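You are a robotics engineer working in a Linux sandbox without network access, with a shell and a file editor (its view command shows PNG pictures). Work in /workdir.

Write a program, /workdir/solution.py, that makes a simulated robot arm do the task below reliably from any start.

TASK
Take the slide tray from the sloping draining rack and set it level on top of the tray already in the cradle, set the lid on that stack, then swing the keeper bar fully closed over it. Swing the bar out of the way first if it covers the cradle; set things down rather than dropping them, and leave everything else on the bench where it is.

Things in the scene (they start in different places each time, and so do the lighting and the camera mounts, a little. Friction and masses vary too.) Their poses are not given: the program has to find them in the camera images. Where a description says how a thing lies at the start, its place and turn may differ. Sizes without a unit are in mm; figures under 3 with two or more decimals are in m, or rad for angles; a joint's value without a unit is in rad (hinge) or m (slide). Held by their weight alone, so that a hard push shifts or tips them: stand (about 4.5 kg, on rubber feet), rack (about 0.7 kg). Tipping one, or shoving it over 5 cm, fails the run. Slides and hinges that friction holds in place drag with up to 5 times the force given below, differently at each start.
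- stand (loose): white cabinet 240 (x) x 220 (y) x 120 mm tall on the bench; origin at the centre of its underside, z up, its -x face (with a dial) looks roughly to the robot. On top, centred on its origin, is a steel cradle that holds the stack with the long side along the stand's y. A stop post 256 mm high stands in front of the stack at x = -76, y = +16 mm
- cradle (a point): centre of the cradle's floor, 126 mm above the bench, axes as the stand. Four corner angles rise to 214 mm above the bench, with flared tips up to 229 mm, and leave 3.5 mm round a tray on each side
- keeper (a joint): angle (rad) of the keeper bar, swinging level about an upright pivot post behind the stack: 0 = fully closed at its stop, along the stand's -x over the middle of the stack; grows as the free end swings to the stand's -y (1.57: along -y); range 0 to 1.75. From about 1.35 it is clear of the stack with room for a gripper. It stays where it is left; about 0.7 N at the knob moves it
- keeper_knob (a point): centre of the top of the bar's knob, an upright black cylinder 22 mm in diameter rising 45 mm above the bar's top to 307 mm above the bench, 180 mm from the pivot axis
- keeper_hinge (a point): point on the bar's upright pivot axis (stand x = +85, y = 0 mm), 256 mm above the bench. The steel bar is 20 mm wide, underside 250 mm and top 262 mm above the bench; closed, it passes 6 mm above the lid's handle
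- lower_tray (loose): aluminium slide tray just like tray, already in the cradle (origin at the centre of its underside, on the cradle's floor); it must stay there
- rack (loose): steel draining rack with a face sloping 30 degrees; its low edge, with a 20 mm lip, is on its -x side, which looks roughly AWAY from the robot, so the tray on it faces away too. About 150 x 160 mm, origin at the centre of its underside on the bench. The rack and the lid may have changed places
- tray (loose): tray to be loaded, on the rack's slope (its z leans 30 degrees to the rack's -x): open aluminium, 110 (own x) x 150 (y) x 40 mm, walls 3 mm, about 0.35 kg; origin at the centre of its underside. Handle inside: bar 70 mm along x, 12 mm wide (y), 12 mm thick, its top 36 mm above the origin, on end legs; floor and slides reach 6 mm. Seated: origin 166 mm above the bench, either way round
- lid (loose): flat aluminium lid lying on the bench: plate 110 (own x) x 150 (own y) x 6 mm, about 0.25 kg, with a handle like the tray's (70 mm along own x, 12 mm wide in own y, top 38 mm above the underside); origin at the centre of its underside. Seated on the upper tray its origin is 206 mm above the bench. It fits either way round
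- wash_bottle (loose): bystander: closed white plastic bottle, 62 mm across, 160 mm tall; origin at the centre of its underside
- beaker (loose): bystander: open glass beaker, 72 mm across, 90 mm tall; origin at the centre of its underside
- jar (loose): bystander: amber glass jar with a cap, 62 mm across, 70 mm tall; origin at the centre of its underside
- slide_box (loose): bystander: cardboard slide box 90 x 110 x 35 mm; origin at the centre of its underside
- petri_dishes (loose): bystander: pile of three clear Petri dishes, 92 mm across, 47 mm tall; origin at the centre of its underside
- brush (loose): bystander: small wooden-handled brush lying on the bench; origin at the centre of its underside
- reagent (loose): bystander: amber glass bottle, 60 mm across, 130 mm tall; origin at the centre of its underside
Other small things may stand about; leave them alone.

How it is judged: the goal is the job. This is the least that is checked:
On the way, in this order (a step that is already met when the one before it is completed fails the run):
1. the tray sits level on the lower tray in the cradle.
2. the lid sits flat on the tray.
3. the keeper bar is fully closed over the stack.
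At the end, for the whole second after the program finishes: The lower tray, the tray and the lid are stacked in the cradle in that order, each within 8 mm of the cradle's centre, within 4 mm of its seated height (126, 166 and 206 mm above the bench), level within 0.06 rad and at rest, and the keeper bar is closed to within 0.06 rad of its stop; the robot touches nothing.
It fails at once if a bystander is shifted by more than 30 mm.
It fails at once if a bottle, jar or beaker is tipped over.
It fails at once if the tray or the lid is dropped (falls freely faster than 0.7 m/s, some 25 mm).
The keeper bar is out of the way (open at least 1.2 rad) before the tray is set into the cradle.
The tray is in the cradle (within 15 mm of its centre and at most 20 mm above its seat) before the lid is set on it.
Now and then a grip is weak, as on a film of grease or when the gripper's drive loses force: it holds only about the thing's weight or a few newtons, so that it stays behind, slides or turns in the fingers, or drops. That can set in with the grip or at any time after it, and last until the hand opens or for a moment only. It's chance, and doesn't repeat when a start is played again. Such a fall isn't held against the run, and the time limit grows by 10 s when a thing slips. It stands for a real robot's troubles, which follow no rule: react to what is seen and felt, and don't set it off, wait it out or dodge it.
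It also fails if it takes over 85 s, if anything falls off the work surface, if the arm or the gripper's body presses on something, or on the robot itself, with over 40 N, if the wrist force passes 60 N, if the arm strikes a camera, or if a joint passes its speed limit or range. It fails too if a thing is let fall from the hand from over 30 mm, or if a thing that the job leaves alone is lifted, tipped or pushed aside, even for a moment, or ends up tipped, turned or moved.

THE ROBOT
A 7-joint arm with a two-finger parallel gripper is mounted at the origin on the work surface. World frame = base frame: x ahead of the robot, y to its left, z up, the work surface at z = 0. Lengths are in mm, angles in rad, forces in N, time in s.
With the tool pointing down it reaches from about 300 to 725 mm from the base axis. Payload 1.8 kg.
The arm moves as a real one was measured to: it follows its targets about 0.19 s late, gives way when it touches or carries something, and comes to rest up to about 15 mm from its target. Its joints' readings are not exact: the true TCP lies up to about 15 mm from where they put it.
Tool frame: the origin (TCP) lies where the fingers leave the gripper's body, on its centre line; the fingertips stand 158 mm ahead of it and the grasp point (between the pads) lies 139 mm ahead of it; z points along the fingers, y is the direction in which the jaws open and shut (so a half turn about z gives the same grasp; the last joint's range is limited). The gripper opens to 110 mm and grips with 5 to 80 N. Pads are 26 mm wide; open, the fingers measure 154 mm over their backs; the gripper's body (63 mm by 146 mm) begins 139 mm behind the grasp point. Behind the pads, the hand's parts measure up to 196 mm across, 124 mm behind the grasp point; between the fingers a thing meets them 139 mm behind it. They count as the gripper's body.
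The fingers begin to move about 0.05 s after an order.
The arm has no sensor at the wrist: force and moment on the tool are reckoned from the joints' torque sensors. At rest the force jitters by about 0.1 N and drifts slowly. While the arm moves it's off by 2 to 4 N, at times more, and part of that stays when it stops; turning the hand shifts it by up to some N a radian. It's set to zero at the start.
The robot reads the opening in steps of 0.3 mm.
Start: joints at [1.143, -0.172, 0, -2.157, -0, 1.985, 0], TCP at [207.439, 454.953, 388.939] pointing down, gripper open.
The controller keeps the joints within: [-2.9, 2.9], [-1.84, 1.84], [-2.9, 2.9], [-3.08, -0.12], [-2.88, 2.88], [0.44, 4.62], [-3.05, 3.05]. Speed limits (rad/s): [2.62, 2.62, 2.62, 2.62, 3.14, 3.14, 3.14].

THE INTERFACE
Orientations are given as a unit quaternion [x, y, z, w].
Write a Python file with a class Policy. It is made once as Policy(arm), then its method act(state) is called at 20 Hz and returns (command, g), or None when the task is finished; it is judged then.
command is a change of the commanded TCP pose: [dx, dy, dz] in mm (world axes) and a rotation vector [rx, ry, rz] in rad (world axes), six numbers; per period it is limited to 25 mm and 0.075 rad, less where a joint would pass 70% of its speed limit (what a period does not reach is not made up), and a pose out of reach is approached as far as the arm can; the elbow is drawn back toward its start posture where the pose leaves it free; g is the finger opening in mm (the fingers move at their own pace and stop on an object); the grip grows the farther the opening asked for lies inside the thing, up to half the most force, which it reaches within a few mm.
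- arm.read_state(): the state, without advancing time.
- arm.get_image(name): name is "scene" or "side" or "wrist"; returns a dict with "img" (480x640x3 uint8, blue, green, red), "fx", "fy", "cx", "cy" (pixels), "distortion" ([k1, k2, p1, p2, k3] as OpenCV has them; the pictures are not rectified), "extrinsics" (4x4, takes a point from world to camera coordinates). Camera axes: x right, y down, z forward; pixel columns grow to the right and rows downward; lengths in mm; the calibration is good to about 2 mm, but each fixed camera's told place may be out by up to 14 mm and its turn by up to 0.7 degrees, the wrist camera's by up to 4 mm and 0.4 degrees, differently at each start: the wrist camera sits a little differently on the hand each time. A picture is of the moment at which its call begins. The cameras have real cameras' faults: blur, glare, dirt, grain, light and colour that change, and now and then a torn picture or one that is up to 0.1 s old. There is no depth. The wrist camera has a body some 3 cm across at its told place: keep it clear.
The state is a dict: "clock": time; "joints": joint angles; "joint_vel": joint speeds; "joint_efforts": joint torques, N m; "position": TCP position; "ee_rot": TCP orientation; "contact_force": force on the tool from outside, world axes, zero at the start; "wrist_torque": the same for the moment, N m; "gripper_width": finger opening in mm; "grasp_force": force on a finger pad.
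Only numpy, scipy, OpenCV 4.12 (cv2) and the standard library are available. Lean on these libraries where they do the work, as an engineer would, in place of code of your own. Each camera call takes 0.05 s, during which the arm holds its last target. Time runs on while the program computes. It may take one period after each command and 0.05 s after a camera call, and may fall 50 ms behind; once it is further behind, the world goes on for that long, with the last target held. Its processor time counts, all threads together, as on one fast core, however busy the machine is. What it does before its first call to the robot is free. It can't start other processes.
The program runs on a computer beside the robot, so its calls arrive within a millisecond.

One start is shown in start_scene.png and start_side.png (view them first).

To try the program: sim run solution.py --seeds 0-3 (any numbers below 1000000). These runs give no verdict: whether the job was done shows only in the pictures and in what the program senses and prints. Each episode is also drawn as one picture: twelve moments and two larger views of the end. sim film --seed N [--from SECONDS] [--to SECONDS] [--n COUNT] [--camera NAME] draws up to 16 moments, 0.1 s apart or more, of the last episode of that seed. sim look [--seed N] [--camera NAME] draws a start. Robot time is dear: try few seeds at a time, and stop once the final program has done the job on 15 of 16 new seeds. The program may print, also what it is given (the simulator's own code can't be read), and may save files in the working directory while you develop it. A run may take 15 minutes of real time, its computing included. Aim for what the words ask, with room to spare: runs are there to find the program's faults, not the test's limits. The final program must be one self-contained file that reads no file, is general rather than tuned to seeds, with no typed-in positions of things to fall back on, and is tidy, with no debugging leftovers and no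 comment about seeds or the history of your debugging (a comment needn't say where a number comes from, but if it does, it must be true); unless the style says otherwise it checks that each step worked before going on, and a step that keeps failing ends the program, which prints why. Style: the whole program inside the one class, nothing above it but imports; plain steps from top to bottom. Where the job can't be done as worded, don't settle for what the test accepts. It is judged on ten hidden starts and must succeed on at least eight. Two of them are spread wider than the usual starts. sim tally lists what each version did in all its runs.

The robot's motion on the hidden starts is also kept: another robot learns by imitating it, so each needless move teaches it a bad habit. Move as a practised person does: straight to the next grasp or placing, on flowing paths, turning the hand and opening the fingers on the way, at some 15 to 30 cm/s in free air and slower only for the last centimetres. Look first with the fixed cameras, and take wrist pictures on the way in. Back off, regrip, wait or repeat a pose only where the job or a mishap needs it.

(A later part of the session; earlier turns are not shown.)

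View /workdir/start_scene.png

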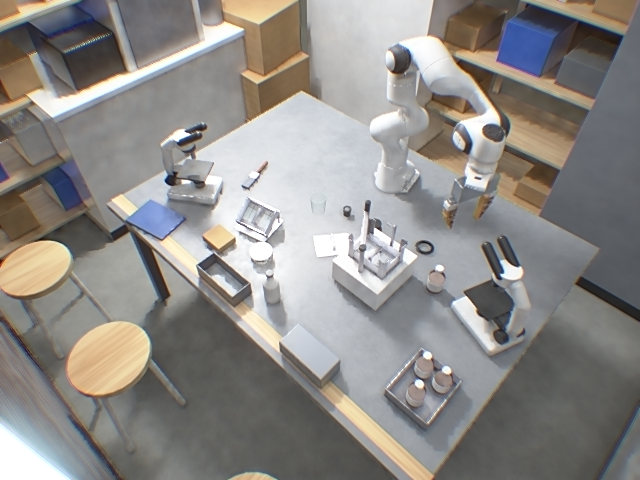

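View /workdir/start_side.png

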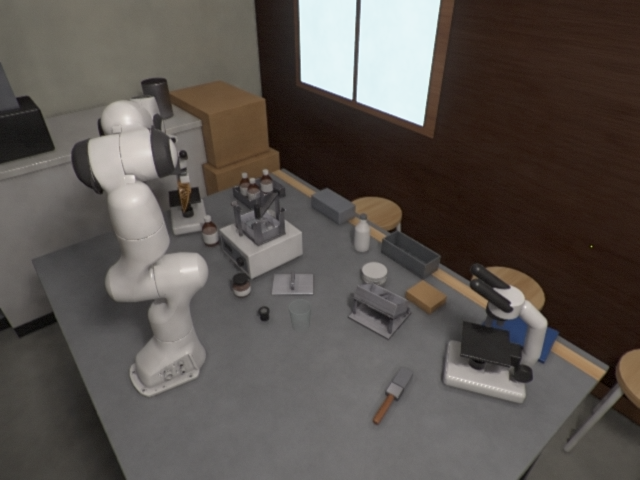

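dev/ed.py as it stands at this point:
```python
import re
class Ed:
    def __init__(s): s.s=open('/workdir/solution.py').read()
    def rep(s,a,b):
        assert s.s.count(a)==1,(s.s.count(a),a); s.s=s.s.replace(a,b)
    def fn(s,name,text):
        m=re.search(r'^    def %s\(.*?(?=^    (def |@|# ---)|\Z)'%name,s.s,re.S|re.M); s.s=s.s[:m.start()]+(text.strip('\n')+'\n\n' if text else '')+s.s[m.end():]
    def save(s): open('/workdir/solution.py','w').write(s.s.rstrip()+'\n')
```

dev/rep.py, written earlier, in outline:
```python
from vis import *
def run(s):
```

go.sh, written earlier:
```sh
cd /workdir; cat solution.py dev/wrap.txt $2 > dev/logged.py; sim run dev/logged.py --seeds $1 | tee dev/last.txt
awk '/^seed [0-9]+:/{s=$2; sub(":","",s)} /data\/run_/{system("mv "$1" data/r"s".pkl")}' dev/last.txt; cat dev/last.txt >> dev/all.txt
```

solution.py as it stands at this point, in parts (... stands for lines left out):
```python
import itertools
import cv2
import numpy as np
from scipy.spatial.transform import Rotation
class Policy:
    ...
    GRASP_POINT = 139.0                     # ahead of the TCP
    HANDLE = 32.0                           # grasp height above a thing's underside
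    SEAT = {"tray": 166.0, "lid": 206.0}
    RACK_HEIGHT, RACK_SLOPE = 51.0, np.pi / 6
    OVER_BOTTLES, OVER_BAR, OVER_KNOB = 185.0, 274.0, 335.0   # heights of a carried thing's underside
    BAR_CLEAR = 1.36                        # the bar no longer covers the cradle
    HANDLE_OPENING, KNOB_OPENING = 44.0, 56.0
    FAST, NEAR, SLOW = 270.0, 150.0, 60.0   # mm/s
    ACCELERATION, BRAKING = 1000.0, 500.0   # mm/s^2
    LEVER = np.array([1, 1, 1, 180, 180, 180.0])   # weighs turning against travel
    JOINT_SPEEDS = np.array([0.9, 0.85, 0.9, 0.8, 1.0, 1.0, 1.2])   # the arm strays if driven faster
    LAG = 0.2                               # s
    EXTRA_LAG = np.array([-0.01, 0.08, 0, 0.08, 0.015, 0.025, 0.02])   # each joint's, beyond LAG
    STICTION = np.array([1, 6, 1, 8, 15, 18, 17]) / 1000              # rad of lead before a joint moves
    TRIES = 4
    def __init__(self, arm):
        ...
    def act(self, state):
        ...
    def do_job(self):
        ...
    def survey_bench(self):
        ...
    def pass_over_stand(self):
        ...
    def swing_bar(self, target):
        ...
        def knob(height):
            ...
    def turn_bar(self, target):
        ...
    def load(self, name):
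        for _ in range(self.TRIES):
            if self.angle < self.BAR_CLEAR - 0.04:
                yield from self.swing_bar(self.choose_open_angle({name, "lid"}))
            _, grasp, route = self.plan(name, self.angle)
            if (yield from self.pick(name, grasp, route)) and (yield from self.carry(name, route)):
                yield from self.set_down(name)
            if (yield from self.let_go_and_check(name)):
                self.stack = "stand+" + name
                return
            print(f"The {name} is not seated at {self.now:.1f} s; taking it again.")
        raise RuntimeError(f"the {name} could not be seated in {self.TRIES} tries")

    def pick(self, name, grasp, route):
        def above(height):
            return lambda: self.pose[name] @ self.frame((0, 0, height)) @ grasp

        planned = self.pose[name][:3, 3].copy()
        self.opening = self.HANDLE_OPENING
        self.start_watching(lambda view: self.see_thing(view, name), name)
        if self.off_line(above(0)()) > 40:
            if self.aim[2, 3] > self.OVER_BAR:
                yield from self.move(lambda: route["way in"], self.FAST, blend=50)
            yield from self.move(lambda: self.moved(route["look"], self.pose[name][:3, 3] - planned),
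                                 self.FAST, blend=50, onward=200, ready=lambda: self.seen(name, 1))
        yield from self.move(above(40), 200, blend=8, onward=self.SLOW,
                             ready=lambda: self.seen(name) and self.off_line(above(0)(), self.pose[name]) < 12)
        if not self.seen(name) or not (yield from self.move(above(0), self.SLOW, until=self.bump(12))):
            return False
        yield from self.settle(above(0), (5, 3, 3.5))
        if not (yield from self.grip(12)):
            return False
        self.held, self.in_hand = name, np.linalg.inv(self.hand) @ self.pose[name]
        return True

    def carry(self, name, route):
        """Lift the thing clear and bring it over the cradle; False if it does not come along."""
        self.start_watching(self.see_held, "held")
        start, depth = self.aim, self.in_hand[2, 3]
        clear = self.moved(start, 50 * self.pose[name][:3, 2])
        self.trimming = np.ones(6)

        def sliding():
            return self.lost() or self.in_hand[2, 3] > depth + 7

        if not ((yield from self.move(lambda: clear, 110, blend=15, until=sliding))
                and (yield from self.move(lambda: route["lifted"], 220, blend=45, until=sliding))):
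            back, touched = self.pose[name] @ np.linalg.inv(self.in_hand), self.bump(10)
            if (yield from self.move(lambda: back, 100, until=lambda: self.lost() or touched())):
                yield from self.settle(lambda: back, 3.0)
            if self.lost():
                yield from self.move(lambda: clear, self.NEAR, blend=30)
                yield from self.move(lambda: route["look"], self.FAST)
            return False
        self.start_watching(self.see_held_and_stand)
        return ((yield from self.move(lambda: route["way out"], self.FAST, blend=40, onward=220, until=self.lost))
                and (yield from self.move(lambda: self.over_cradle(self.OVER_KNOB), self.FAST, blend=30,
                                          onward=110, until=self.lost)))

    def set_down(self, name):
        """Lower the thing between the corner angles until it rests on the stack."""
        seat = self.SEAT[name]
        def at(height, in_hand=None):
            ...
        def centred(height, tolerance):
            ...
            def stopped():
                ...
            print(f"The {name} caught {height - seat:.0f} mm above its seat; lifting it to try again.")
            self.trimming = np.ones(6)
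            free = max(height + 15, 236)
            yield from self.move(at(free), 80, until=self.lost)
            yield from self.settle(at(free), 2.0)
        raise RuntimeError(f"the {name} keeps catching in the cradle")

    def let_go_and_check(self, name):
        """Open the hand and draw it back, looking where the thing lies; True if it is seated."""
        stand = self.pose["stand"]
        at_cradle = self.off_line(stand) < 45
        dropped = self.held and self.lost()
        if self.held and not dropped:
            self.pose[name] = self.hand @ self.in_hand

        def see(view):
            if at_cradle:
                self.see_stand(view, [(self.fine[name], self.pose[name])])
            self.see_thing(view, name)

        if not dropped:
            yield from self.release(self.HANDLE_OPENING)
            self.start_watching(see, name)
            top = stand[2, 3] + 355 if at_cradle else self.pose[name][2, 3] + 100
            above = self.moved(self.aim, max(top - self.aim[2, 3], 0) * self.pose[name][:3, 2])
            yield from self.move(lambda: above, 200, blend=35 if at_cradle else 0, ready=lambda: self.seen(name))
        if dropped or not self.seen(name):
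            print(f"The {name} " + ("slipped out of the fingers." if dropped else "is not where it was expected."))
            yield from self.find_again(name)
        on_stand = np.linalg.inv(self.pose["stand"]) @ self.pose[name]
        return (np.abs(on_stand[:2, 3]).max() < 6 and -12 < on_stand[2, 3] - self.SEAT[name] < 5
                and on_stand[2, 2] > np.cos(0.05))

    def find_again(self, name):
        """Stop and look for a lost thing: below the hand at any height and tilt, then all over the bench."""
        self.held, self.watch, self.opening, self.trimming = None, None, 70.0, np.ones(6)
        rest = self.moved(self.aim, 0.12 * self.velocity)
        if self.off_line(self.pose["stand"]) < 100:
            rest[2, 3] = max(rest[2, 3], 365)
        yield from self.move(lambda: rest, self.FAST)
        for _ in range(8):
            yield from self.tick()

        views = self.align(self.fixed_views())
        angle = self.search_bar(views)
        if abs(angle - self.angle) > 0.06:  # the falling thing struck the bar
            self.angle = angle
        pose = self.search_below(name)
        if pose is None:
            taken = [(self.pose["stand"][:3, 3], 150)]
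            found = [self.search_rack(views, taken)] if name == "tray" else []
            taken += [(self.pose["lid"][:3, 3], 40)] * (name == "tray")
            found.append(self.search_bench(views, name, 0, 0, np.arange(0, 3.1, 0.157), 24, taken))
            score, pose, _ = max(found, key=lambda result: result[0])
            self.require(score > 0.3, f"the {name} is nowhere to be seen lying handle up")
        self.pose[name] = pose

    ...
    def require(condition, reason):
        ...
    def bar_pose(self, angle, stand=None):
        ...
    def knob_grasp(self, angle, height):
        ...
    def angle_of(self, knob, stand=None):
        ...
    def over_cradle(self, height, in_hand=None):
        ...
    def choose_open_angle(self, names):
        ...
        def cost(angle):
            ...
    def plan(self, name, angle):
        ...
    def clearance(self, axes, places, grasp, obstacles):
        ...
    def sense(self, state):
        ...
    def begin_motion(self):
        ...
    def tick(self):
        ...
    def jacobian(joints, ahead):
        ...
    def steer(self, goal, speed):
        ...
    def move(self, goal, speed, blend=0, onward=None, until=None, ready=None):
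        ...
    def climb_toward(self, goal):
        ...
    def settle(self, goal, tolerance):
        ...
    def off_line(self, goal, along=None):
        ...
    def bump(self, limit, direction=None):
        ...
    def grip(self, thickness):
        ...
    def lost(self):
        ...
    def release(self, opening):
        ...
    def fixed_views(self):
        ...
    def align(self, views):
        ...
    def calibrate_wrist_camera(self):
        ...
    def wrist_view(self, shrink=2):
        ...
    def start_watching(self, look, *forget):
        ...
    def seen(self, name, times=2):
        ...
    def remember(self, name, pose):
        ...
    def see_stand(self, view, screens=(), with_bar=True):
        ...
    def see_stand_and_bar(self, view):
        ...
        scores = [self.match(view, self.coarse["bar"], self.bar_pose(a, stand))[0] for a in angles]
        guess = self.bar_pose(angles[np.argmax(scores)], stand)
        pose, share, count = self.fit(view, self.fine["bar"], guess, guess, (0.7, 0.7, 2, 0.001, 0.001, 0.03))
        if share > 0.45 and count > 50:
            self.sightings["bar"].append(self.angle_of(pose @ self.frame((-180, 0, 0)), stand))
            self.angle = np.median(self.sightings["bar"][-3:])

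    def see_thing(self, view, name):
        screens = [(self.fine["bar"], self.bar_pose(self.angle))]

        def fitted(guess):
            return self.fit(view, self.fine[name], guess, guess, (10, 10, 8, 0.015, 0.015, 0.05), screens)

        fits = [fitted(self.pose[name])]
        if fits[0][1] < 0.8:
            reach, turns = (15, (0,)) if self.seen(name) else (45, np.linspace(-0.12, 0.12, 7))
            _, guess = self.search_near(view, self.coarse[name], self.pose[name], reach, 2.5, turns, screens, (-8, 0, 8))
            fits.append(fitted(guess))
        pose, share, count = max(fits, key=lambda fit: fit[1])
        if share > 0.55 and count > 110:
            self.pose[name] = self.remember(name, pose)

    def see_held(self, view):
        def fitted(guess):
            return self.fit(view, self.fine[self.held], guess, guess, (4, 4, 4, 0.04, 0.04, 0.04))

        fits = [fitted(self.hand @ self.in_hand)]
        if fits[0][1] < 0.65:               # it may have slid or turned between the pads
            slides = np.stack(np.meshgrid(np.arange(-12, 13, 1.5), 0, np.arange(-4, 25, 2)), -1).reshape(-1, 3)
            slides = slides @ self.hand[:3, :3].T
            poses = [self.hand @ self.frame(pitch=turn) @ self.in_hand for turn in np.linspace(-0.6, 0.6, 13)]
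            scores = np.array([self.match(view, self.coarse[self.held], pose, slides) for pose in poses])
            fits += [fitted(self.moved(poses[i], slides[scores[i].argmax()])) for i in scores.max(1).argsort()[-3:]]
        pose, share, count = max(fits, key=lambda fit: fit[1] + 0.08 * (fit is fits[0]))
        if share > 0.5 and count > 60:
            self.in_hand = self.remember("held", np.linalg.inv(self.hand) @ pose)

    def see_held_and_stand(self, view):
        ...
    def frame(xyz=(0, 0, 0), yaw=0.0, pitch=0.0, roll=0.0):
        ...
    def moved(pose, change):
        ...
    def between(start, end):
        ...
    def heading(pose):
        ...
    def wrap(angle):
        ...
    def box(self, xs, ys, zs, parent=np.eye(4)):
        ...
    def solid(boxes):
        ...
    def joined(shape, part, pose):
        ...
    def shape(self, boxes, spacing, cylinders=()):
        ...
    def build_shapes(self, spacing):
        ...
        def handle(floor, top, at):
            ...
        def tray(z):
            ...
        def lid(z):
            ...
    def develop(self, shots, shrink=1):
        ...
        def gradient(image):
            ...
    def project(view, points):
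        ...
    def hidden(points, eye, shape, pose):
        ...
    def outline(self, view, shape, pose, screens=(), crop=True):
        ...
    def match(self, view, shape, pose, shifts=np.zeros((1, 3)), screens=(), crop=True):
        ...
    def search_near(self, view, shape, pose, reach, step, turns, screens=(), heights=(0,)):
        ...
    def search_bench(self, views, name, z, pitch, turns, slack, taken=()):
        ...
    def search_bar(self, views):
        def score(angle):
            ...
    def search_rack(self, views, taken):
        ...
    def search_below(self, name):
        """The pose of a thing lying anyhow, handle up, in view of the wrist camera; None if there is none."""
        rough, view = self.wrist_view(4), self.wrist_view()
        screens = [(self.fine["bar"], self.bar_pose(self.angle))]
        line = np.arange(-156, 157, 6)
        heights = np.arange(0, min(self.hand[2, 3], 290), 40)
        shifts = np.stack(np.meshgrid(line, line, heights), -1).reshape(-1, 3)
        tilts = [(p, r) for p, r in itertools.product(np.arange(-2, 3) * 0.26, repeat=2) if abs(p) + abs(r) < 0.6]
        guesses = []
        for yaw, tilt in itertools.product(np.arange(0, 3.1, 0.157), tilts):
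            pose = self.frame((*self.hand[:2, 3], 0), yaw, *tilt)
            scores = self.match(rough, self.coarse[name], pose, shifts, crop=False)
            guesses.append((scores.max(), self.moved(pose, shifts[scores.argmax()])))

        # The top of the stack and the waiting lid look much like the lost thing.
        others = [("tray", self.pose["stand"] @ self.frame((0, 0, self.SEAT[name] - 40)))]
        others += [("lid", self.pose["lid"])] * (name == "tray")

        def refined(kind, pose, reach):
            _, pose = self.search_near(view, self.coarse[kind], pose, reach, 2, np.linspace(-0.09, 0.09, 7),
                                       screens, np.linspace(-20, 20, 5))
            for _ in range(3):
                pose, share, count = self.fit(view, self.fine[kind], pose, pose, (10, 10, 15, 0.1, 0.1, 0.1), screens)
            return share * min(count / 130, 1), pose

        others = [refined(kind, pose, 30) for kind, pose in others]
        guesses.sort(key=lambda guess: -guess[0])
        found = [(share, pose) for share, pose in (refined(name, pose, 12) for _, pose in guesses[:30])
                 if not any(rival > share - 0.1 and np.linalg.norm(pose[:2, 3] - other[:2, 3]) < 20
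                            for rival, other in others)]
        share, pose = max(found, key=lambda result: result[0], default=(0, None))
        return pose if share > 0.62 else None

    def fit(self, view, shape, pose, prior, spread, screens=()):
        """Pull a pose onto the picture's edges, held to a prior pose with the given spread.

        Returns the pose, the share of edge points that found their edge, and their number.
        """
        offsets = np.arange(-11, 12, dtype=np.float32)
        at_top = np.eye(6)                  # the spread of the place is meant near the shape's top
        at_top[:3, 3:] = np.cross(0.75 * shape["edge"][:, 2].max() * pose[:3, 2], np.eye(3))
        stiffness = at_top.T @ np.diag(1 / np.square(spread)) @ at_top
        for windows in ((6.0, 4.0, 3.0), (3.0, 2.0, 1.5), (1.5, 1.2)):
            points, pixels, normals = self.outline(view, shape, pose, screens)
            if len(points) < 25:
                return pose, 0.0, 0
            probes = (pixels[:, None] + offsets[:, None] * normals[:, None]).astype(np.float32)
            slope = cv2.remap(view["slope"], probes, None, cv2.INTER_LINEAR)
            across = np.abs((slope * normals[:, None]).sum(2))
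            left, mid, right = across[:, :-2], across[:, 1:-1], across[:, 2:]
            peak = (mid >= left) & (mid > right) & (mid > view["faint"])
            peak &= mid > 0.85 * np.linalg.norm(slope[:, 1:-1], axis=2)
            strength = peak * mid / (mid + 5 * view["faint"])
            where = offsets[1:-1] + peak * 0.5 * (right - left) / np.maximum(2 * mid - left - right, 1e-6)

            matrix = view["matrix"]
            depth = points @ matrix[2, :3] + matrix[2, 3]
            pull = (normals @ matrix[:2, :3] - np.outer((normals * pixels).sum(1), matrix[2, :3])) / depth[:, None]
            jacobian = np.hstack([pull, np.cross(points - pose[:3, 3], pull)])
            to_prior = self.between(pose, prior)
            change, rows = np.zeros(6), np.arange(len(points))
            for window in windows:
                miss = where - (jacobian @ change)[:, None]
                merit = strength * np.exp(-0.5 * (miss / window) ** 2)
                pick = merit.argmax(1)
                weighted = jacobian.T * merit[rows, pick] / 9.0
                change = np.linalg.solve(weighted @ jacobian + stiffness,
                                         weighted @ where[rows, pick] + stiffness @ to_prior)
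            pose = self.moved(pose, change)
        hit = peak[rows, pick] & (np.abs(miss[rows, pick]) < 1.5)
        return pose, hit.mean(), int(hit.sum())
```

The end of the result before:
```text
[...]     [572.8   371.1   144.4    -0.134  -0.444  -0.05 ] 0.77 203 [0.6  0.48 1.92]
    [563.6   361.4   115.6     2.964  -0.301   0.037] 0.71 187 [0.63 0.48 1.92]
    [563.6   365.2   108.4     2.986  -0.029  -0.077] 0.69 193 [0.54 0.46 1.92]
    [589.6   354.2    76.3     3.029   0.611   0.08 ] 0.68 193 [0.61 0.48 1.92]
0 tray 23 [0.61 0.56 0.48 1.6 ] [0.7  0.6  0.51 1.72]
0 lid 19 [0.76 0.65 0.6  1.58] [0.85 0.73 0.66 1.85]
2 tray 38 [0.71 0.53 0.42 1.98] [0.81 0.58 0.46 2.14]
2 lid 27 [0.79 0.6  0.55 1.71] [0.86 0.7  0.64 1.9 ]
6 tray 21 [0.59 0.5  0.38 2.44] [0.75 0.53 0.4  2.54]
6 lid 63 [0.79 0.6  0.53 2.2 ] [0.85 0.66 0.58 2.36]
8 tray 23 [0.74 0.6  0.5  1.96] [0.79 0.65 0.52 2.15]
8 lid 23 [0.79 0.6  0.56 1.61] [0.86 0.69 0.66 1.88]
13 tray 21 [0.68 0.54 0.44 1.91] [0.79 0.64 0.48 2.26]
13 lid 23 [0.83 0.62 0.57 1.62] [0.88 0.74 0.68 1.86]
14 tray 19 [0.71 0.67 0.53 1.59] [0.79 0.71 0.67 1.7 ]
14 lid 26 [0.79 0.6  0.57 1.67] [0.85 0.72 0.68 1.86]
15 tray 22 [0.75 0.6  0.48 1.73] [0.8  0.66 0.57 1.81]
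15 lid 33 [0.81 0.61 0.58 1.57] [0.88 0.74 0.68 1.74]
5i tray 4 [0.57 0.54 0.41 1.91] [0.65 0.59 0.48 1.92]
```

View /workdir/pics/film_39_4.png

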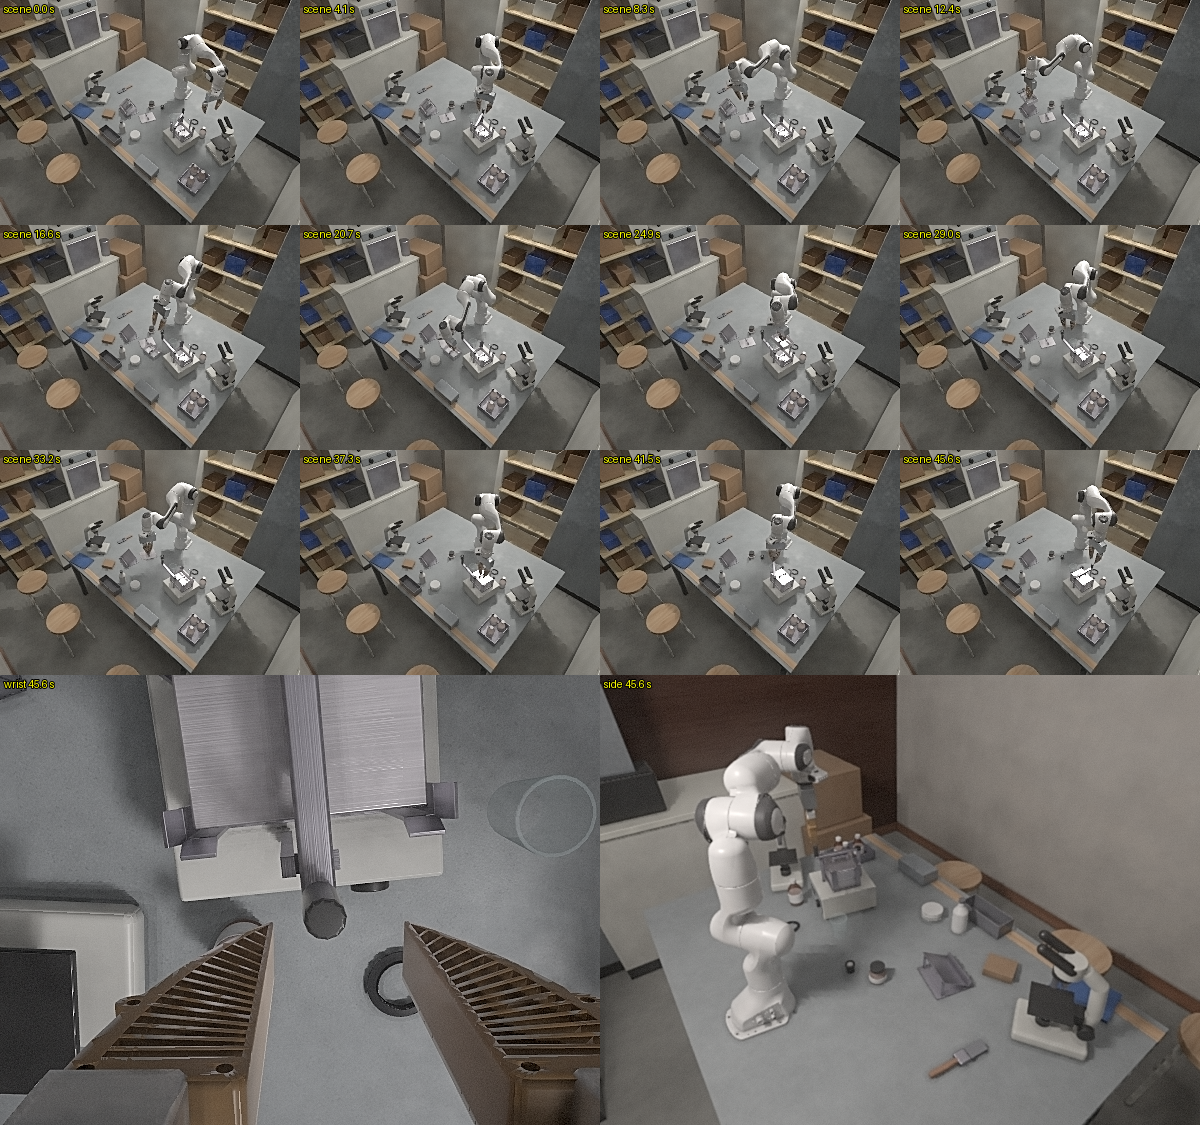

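```bash
cd /workdir; python3 - <<'E'
import sys;sys.path.insert(0,'dev')
from ed import *
e=Ed()
e.fn('carry','''
    def carry(self, name, route):
        """Lift the thing clear and bring it over the cradle; False if it does not come along."""
        self.start_watching(self.see_held, "held")
        depth = self.in_hand[2, 3]
        clear = self.moved(self.aim, 50 * self.pose[name][:3, 2])
        self.trimming = np.ones(6)

        def sliding():
            return self.lost() or self.in_hand[2, 3] > depth + 8

        if not ((yield from self.move(lambda: clear, 120, blend=15, until=sliding))
                and (yield from self.move(lambda: route["lifted"], 220, blend=45, until=sliding))):
            back, touched = self.pose[name] @ np.linalg.inv(self.in_hand), self.bump(10)
            if (yield from self.move(lambda: back, 100, until=lambda: self.lost() or touched())):
                yield from self.settle(lambda: back, 3.0)
            return False
        self.start_watching(self.see_held_and_stand)
        return ((yield from self.move(lambda: route["way out"], self.FAST, blend=40, onward=220, until=self.lost))
                and (yield from self.move(lambda: self.over_cradle(self.OVER_KNOB), self.FAST, blend=30,
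                                          onward=110, until=self.lost)))
''')
e.fn('let_go_and_check','''
    def let_go_and_check(self, name):
        """Open the hand and draw it back, looking where the thing lies; True if it is seated."""
        stand = self.pose["stand"]
        at_cradle = self.off_line(stand) < 25
        if self.held and not self.lost():
            self.pose[name] = self.hand @ self.in_hand
        elif self.held:
            print(f"The {name} slipped out of the fingers.")
            if at_cradle:
                self.pose[name] = stand @ self.frame((0, 0, self.SEAT[name]))

        def see(view):
            if at_cradle:
                self.see_stand(view, [(self.fine[name], self.pose[name])])
            self.see_thing(view, name, 0.62)

        self.sightings[name] = []
        if self.off_line(self.pose[name]) < 50:
            yield from self.release(self.HANDLE_OPENING)
            self.start_watching(see)
            top = stand[2, 3] + 355 if at_cradle else self.pose[name][2, 3] + 100
            above = self.moved(self.aim, max(top - self.aim[2, 3], 0) * self.pose[name][:3, 2])
            yield from self.move(lambda: above, 200, blend=35 if at_cradle else 0, ready=lambda: self.seen(name, 3))
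        if not self.seen(name):
            yield from self.find_again(name)
        on_stand = np.linalg.inv(self.pose["stand"]) @ self.pose[name]
        return (np.abs(on_stand[:2, 3]).max() < 6 and on_stand[2, 3] < self.SEAT[name] + 5
                and on_stand[2, 2] > np.cos(0.05))
''')
e.rep('''        rest = self.moved(self.aim, 0.12 * self.velocity)
        if self.off_line(self.pose["stand"]) < 100:
            rest[2, 3] = max(rest[2, 3], 365)
        yield from self.move(lambda: rest, self.FAST)
''','''        rest = self.frame(self.aim[:3, 3] + 0.12 * self.velocity[:3], self.heading(self.aim), roll=np.pi)
        rest[2, 3] = max(rest[2, 3], 375 if self.off_line(self.pose["stand"]) < 120 else 200)
        yield from self.move(lambda: rest, 200, until=self.bump(16))
''')
e.rep('''        yield from self.move(above(40), 200, blend=8, onward=self.SLOW,
                             ready=lambda: self.seen(name) and self.off_line(above(0)(), self.pose[name]) < 12)
        if not self.seen(name) or not (yield from self.move(above(0), self.SLOW, until=self.bump(12))):
            return False
''','''        if not ((yield from self.move(above(40), 200, blend=8, onward=self.SLOW, until=self.bump(16), ready=lined_up))
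                and self.seen(name) and (yield from self.move(above(0), self.SLOW, until=self.bump(12)))):
            return False
''')
e.rep('''        planned = self.pose''','''        def lined_up():
            return self.seen(name) and self.off_line(self.pose[name]) < 12

        planned = self.pose''')
e.rep('self.off_line(above(0)()) > 40','self.off_line(self.pose[name]) > 40')
e.rep('def see_thing(self, view, name):','def see_thing(self, view, name, least=0.55):')
e.rep('if share > 0.55 and count > 110:','if share > least and count > 110 and self.possible(name, pose):')
e.rep('''    def see_held(self''','''    def possible(self, name, pose):
        """False for a pose that would sink the thing into the bench, the cabinet or the stack."""
        points = np.array([(0, 0, 0, 1)] + [(x, y, 0, 1) for x in (-55, 55) for y in (-75, 75)]) @ pose.T
        x, y, z, _ = np.linalg.inv(self.pose["stand"]) @ points.T
        in_cabinet = (np.abs(x) < 105) & (np.abs(y) < 95) & (z < 108)
        in_stack = np.hypot(x[0], y[0]) < 60 and z[0] < self.SEAT[name] - 10
        return points[:, 2].min() > -26 and not in_cabinet.any() and not in_stack

    def see_held(self''')
a=e.s.index('        # The top of the stack and the waiting');b=e.s.index('    def fit(self')
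e.s=e.s[:a]+'''        found = []
        for _, pose in sorted(guesses, key=lambda guess: -guess[0])[:30]:
            _, pose = self.search_near(view, self.coarse[name], pose, 12, 2, np.linspace(-0.09, 0.09, 7),
                                       screens, np.linspace(-24, 24, 5))
            for _ in range(3):
                pose, share, count = self.fit(view, self.fine[name], pose, pose, (10, 10, 15, 0.1, 0.1, 0.1), screens)
            if share > 0.62 and count > 110 and self.possible(name, pose):
                found.append((share + self.match(view, self.fine[name], pose, screens=screens)[0] + pose[2, 2], pose))
        if name == "lid":                   # the bare tray's rim looks much like a seated lid
            tray = self.pose["tray"]
            if self.fit(view, self.fine["tray"], tray, tray, (5, 5, 3, 0.01, 0.01, 0.03), screens)[1] > 0.68:
                found = [(score, pose) for score, pose in found if np.linalg.norm(pose[:2, 3] - tray[:2, 3]) > 25]
        return max(found, key=lambda result: result[0])[1] if found else None

'''+e.s[b:]
e.rep('290), 40)','290), 48)')
e.save()
E
(cat dev/inj.txt; echo "CASE=lambda s:min([((477,321),('lid','up',-5)),((465,272),('tray','d',60)),((434,389),('lid','d',40)),((541,399),('tray','z',285))],key=lambda c:np.linalg.norm(s.pose['stand'][:2,3]-c[0]))[1]") > dev/inj1.txt
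sed -i "s/s.fn='data\/run_%d.pkl'%_t.time_ns()/s.fn='data\/run_%d.pkl'%_t.time_ns()/" dev/wrap.txt
bash dev/go.sh 7,9,10,11 dev/inj1.txt
```

```text
seed 7: ran (38.65 s, 2.05 s of it while the program computed)
  peaks (forces smoothed over 0.04 s; joint_speed as a share of its limit): {'wrist_N': 9.67, 'joint_speed': 0.43}
  printed:
    data/run_1799219593569340988.pkl
    case ('lid', 'up', -5)
    inject 23.3 [ 480. -169.   36.]
    The lid caught 12 mm above its seat; lifting it to try again.
    Done at 37.4 s: tray and lid seated, bar at -0.002 rad.
seed 9: ran (47.05 s, 6.25 s of it while the program computed)
  peaks (forces smoothed over 0.04 s; joint_speed as a share of its limit): {'wrist_N': 10.72, 'joint_speed': 0.43}
  printed:
    data/run_1799219594630003586.pkl
    case ('tray', 'd', 60)
    inject 13.6583 [483. 206. 366.]
    The tray slipped out of the fingers.
    The tray is not seated at 16.2 s; taking it again.
    Done at 45.8 s: tray and lid seated, bar at -0.001 rad.
seed 10: ran (40.68 s, 1.72 s of it while the program computed)
  peaks (forces smoothed over 0.04 s; joint_speed as a share of its limit): {'wrist_N': 8.62, 'joint_speed': 0.43}
  printed:
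    data/run_1799219593712395250.pkl
    case ('tray', 'z', 285)
    inject 15.325 [544. 375. 283.]
    The tray slipped out of the fingers.
    The tray is not seated at 16.4 s; taking it again.
    Done at 39.4 s: tray and lid seated, bar at -0.002 rad.
seed 11: ran (34.76 s, 1.96 s of it while the program computed)
  peaks (forces smoothed over 0.04 s; joint_speed as a share of its limit): {'wrist_N': 8.34, 'joint_speed': 0.43}
  printed:
    data/run_1799219594885819539.pkl
    case ('lid', 'd', 40)
    inject 26.0583 [440. 349. 363.]
    The lid slipped out of the fingers.
    Done at 33.5 s: tray and lid seated, bar at -0.001 rad.
seed 7 drawn, picture: /workdir/pics/film_43_7.png
seed 9 drawn, picture: /workdir/pics/film_43_9.png
seed 10 drawn, picture: /workdir/pics/film_43_10.png
seed 11 drawn, picture: /workdir/pics/film_43_11.png
4 run
```

```bash
cd /workdir; for s in 7 9 10 11; do cp data/r$s.pkl data/r${s}i.pkl; done; python3 dev/rep.py 7 fit 23.2 31.5 | cut -c1-170 | awk 'NR<8||NR%3==0';  python3 dev/rep.py 10 fit 15.3 17.5| cut -c1-190; python3 - <<'E'
import sys;sys.path.insert(0,'dev')
from rep import *
R=[]
for sd,ts in((7,(24,28,30,40)),(9,(16.2,23,28,50)),(10,(15.3,16.3,17.5,40)),(11,(26,27,28,40))):
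    I,S,m=run(sd);R.append(np.hstack([cv2.resize(cv2.imdecode(min((c for c in I if c['cam']=='wrist'),key=lambda c:abs(c['t']-t))['img'],1),(480,360)) for t in ts]))
cv2.imwrite('m.png',np.vstack(R))
E
```

View /workdir/m.png

```text
23.35 z36 held [-0.2 0.1 32.9 -0.006 -0.016 3.108] 0.91 156
23.50 z37 held [-0.8 -0.4 33.9 -0.006 -0.023 3.125] 0.90 160
23.65 z51 held [-0.9 -0.6 36.6 -0.006 -0.037 3.078] 0.81 143
23.80 z69 held [-0.1 -1.1 30.2 -0.005 -0.041 3.122] 0.79 136
23.95 z95 held [-0.6 -0.9 34.6 -0.006 -0.052 3.11 ] 0.61 107 | held [-2.2 0.1 51.6 -0.005 -0.088 3.113] 0.85 151 | held [-1.8 0.1 53.5 -0.006 0.006 3.114] 0.93 164 | held
24.10 z133 held [-1. 2.2 39.7 -0.008 -0.051 3.04 ] 0.81 141
24.25 z171 held [-1.1 2.1 40.1 -0.008 -0.056 3.043] 0.81 142 | stand+tray [493.3 301.1 5.5 -0.174 -0.02 0.004] 0.00 0
24.55 z231 held [-1. 2. 40.1 -0.008 -0.062 3.046] 0.79 138 | stand+tray [493.3 301.1 5.5 -0.174 -0.02 0.004] 0.00 0
25.00 z302 held [-0.8 2.1 40.5 -0.009 -0.052 3.043] 0.80 140 | stand+tray [493.3 301.1 5.5 -0.174 -0.02 0.004] 0.00 0
25.45 z356 held [-0.7 2.1 40.5 -0.007 -0.049 3.043] 0.78 137 | stand+tray [503.8 299.6 3.9 -0.17 -0.021 -0.004] 0.65 157
25.90 z360 held [-1.5 2.3 41.8 0.015 -0.06 3.041] 0.81 142 | stand+tray [503. 301.3 5. -0.161 -0.005 -0.006] 0.65 354
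26.35 z374 held [-0.8 2.1 41.7 -0.003 -0.046 3.046] 0.78 136 | stand+tray [503.9 303.9 4.2 -0.168 -0.01 -0.002] 0.55 300
26.80 z341 held [-0.8 2.2 42.5 -0.004 -0.041 3.046] 0.79 139 | stand+tray [500.5 301.1 4.6 -0.13 -0.009 -0.003] 0.61 240
27.25 z301 held [-0.8 2.1 42.4 -0.004 -0.04 3.046] 0.81 141 | stand+tray [496.4 301.9 6.1 -0.123 0.003 -0.002] 0.58 216
27.70 z270 held [-2.1 0.9 43.4 0.014 -0.064 3.079] 0.85 140 | stand+tray [495.8 302.4 6.9 -0.123 0.003 -0.003] 0.58 209
28.15 z271 held [-1.7 2.9 43. -0.003 -0.054 3.032] 0.77 134 | stand+tray [494.7 302.9 7.5 -0.123 0.008 -0. ] 0.53 175
28.60 z286 held [-2.8 2.2 53.4 0.001 -0.041 3.062] 0.92 155 | stand+tray [494.2 302.2 7.7 -0.119 0.01 -0.001] 0.52 193
29.05 z294 held [-2.7 2.3 53.8 0.001 -0.037 3.063] 0.92 156 | stand+tray [494.9 301.9 7.9 -0.12 0.008 -0.002] 0.54 217
29.50 z282 held [-2.7 2.2 53.9 -0.001 -0.033 3.064] 0.89 148 | stand+tray [495.1 301.8 6.4 -0.125 0.007 -0.003] 0.55 222
29.95 z269 held [-3.2 2.2 51.9 0.015 -0.047 3.059] 0.85 143 | stand+tray [494. 301. 6.5 -0.123 0.01 -0.007] 0.54 207
30.50 z272 stand+tray [493.9 304. 6.8 -0.125 0.013 0.002] 0.47 189 | lid [497.9 305.5 215.5 -0.134 0.028 -0.011] 0.88 214
30.95 z366 stand+lid [496.8 303.8 7.4 -0.135 0.009 0.001] 0.46 201 | bar 1.409 0.88 131
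15.43 z275 held [-12.4 0.4 40. -3.137 0.229 -3.128] 0.88 177 | stand [552.4 372.8 5.7 -0.191 -0.027 0.008] 0.76 167
15.57 z270 held [-13. 1.5 38.7 -3.139 0.261 -3.133] 0.37 76 | held [-12.9 0.2 55.3 -3.141 0.027 -3.095] 0.50 107 | held [-30.7 -0.8 49.3 -3.128 0.748 -3.117] 0.53 108 | held [-14.5 0.1 53. -
15.72 z266 held [-14.6 1.2 43.2 -3.138 0.275 -3.098] 0.54 109 | held [-29.9 -0.8 56.9 -3.141 0.653 3.141] 0.55 106 | held [-32.3 -0.4 52.9 3.134 0.731 3.135] 0.57 108 | held [-31.9 -0.7 50.4
16.02 z261 stand [551.6 374.2 6.3 -0.198 -0.022 0.009] 0.76 249 | tray [546.8 371.6 174. -0.172 -0.024 0.001] 0.65 171 | tray [547. 371.4 177.7 -0.187 -0.021 -0. ] 0.73 193
16.18 z273 stand [551.9 374.6 6.1 -0.2 -0.022 0.01 ] 0.73 235 | tray [547.2 371.6 177.5 -0.186 -0.021 -0.003] 0.77 201 | tray [545.3 371.5 170.7 -0.19 -0.024 -0.008] 0.76 198
16.32 z297 stand [552.6 374.7 5.3 -0.201 -0.023 0.011] 0.83 285 | tray [547.6 371.6 175.2 -0.183 -0.017 -0.004] 0.71 183 | tray [547.6 371.6 175.2 -0.183 -0.017 -0.004] 0.71 183
16.48 z334 tray [547.3 371.7 170.5 -0.187 -0.035 -0.001] 0.76 201 | tray [547.2 371.8 169.8 -0.187 -0.031 0. ] 0.79 209
16.62 z364 tray [548.4 371.5 170.6 -0.19 -0.048 0.003] 0.83 226
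16.77 z366 tray [548.8 371.4 171.4 -0.19 -0.059 0.005] 0.90 253
16.93 z341 tray [548.6 370.4 164.1 -0.179 -0.049 0.003] 0.67 195 | tray [546. 370.9 163.2 -0.189 -0.049 0.003] 0.91 265
17.07 z305 tray [547.4 371.6 171.8 -0.193 -0.044 0.007] 0.88 261
17.23 z271 tray [546.3 371.7 171.4 -0.192 -0.032 0.011] 0.80 237
17.38 z251 tray [545.9 371.6 171.1 -0.194 -0.028 0.011] 0.84 245
```

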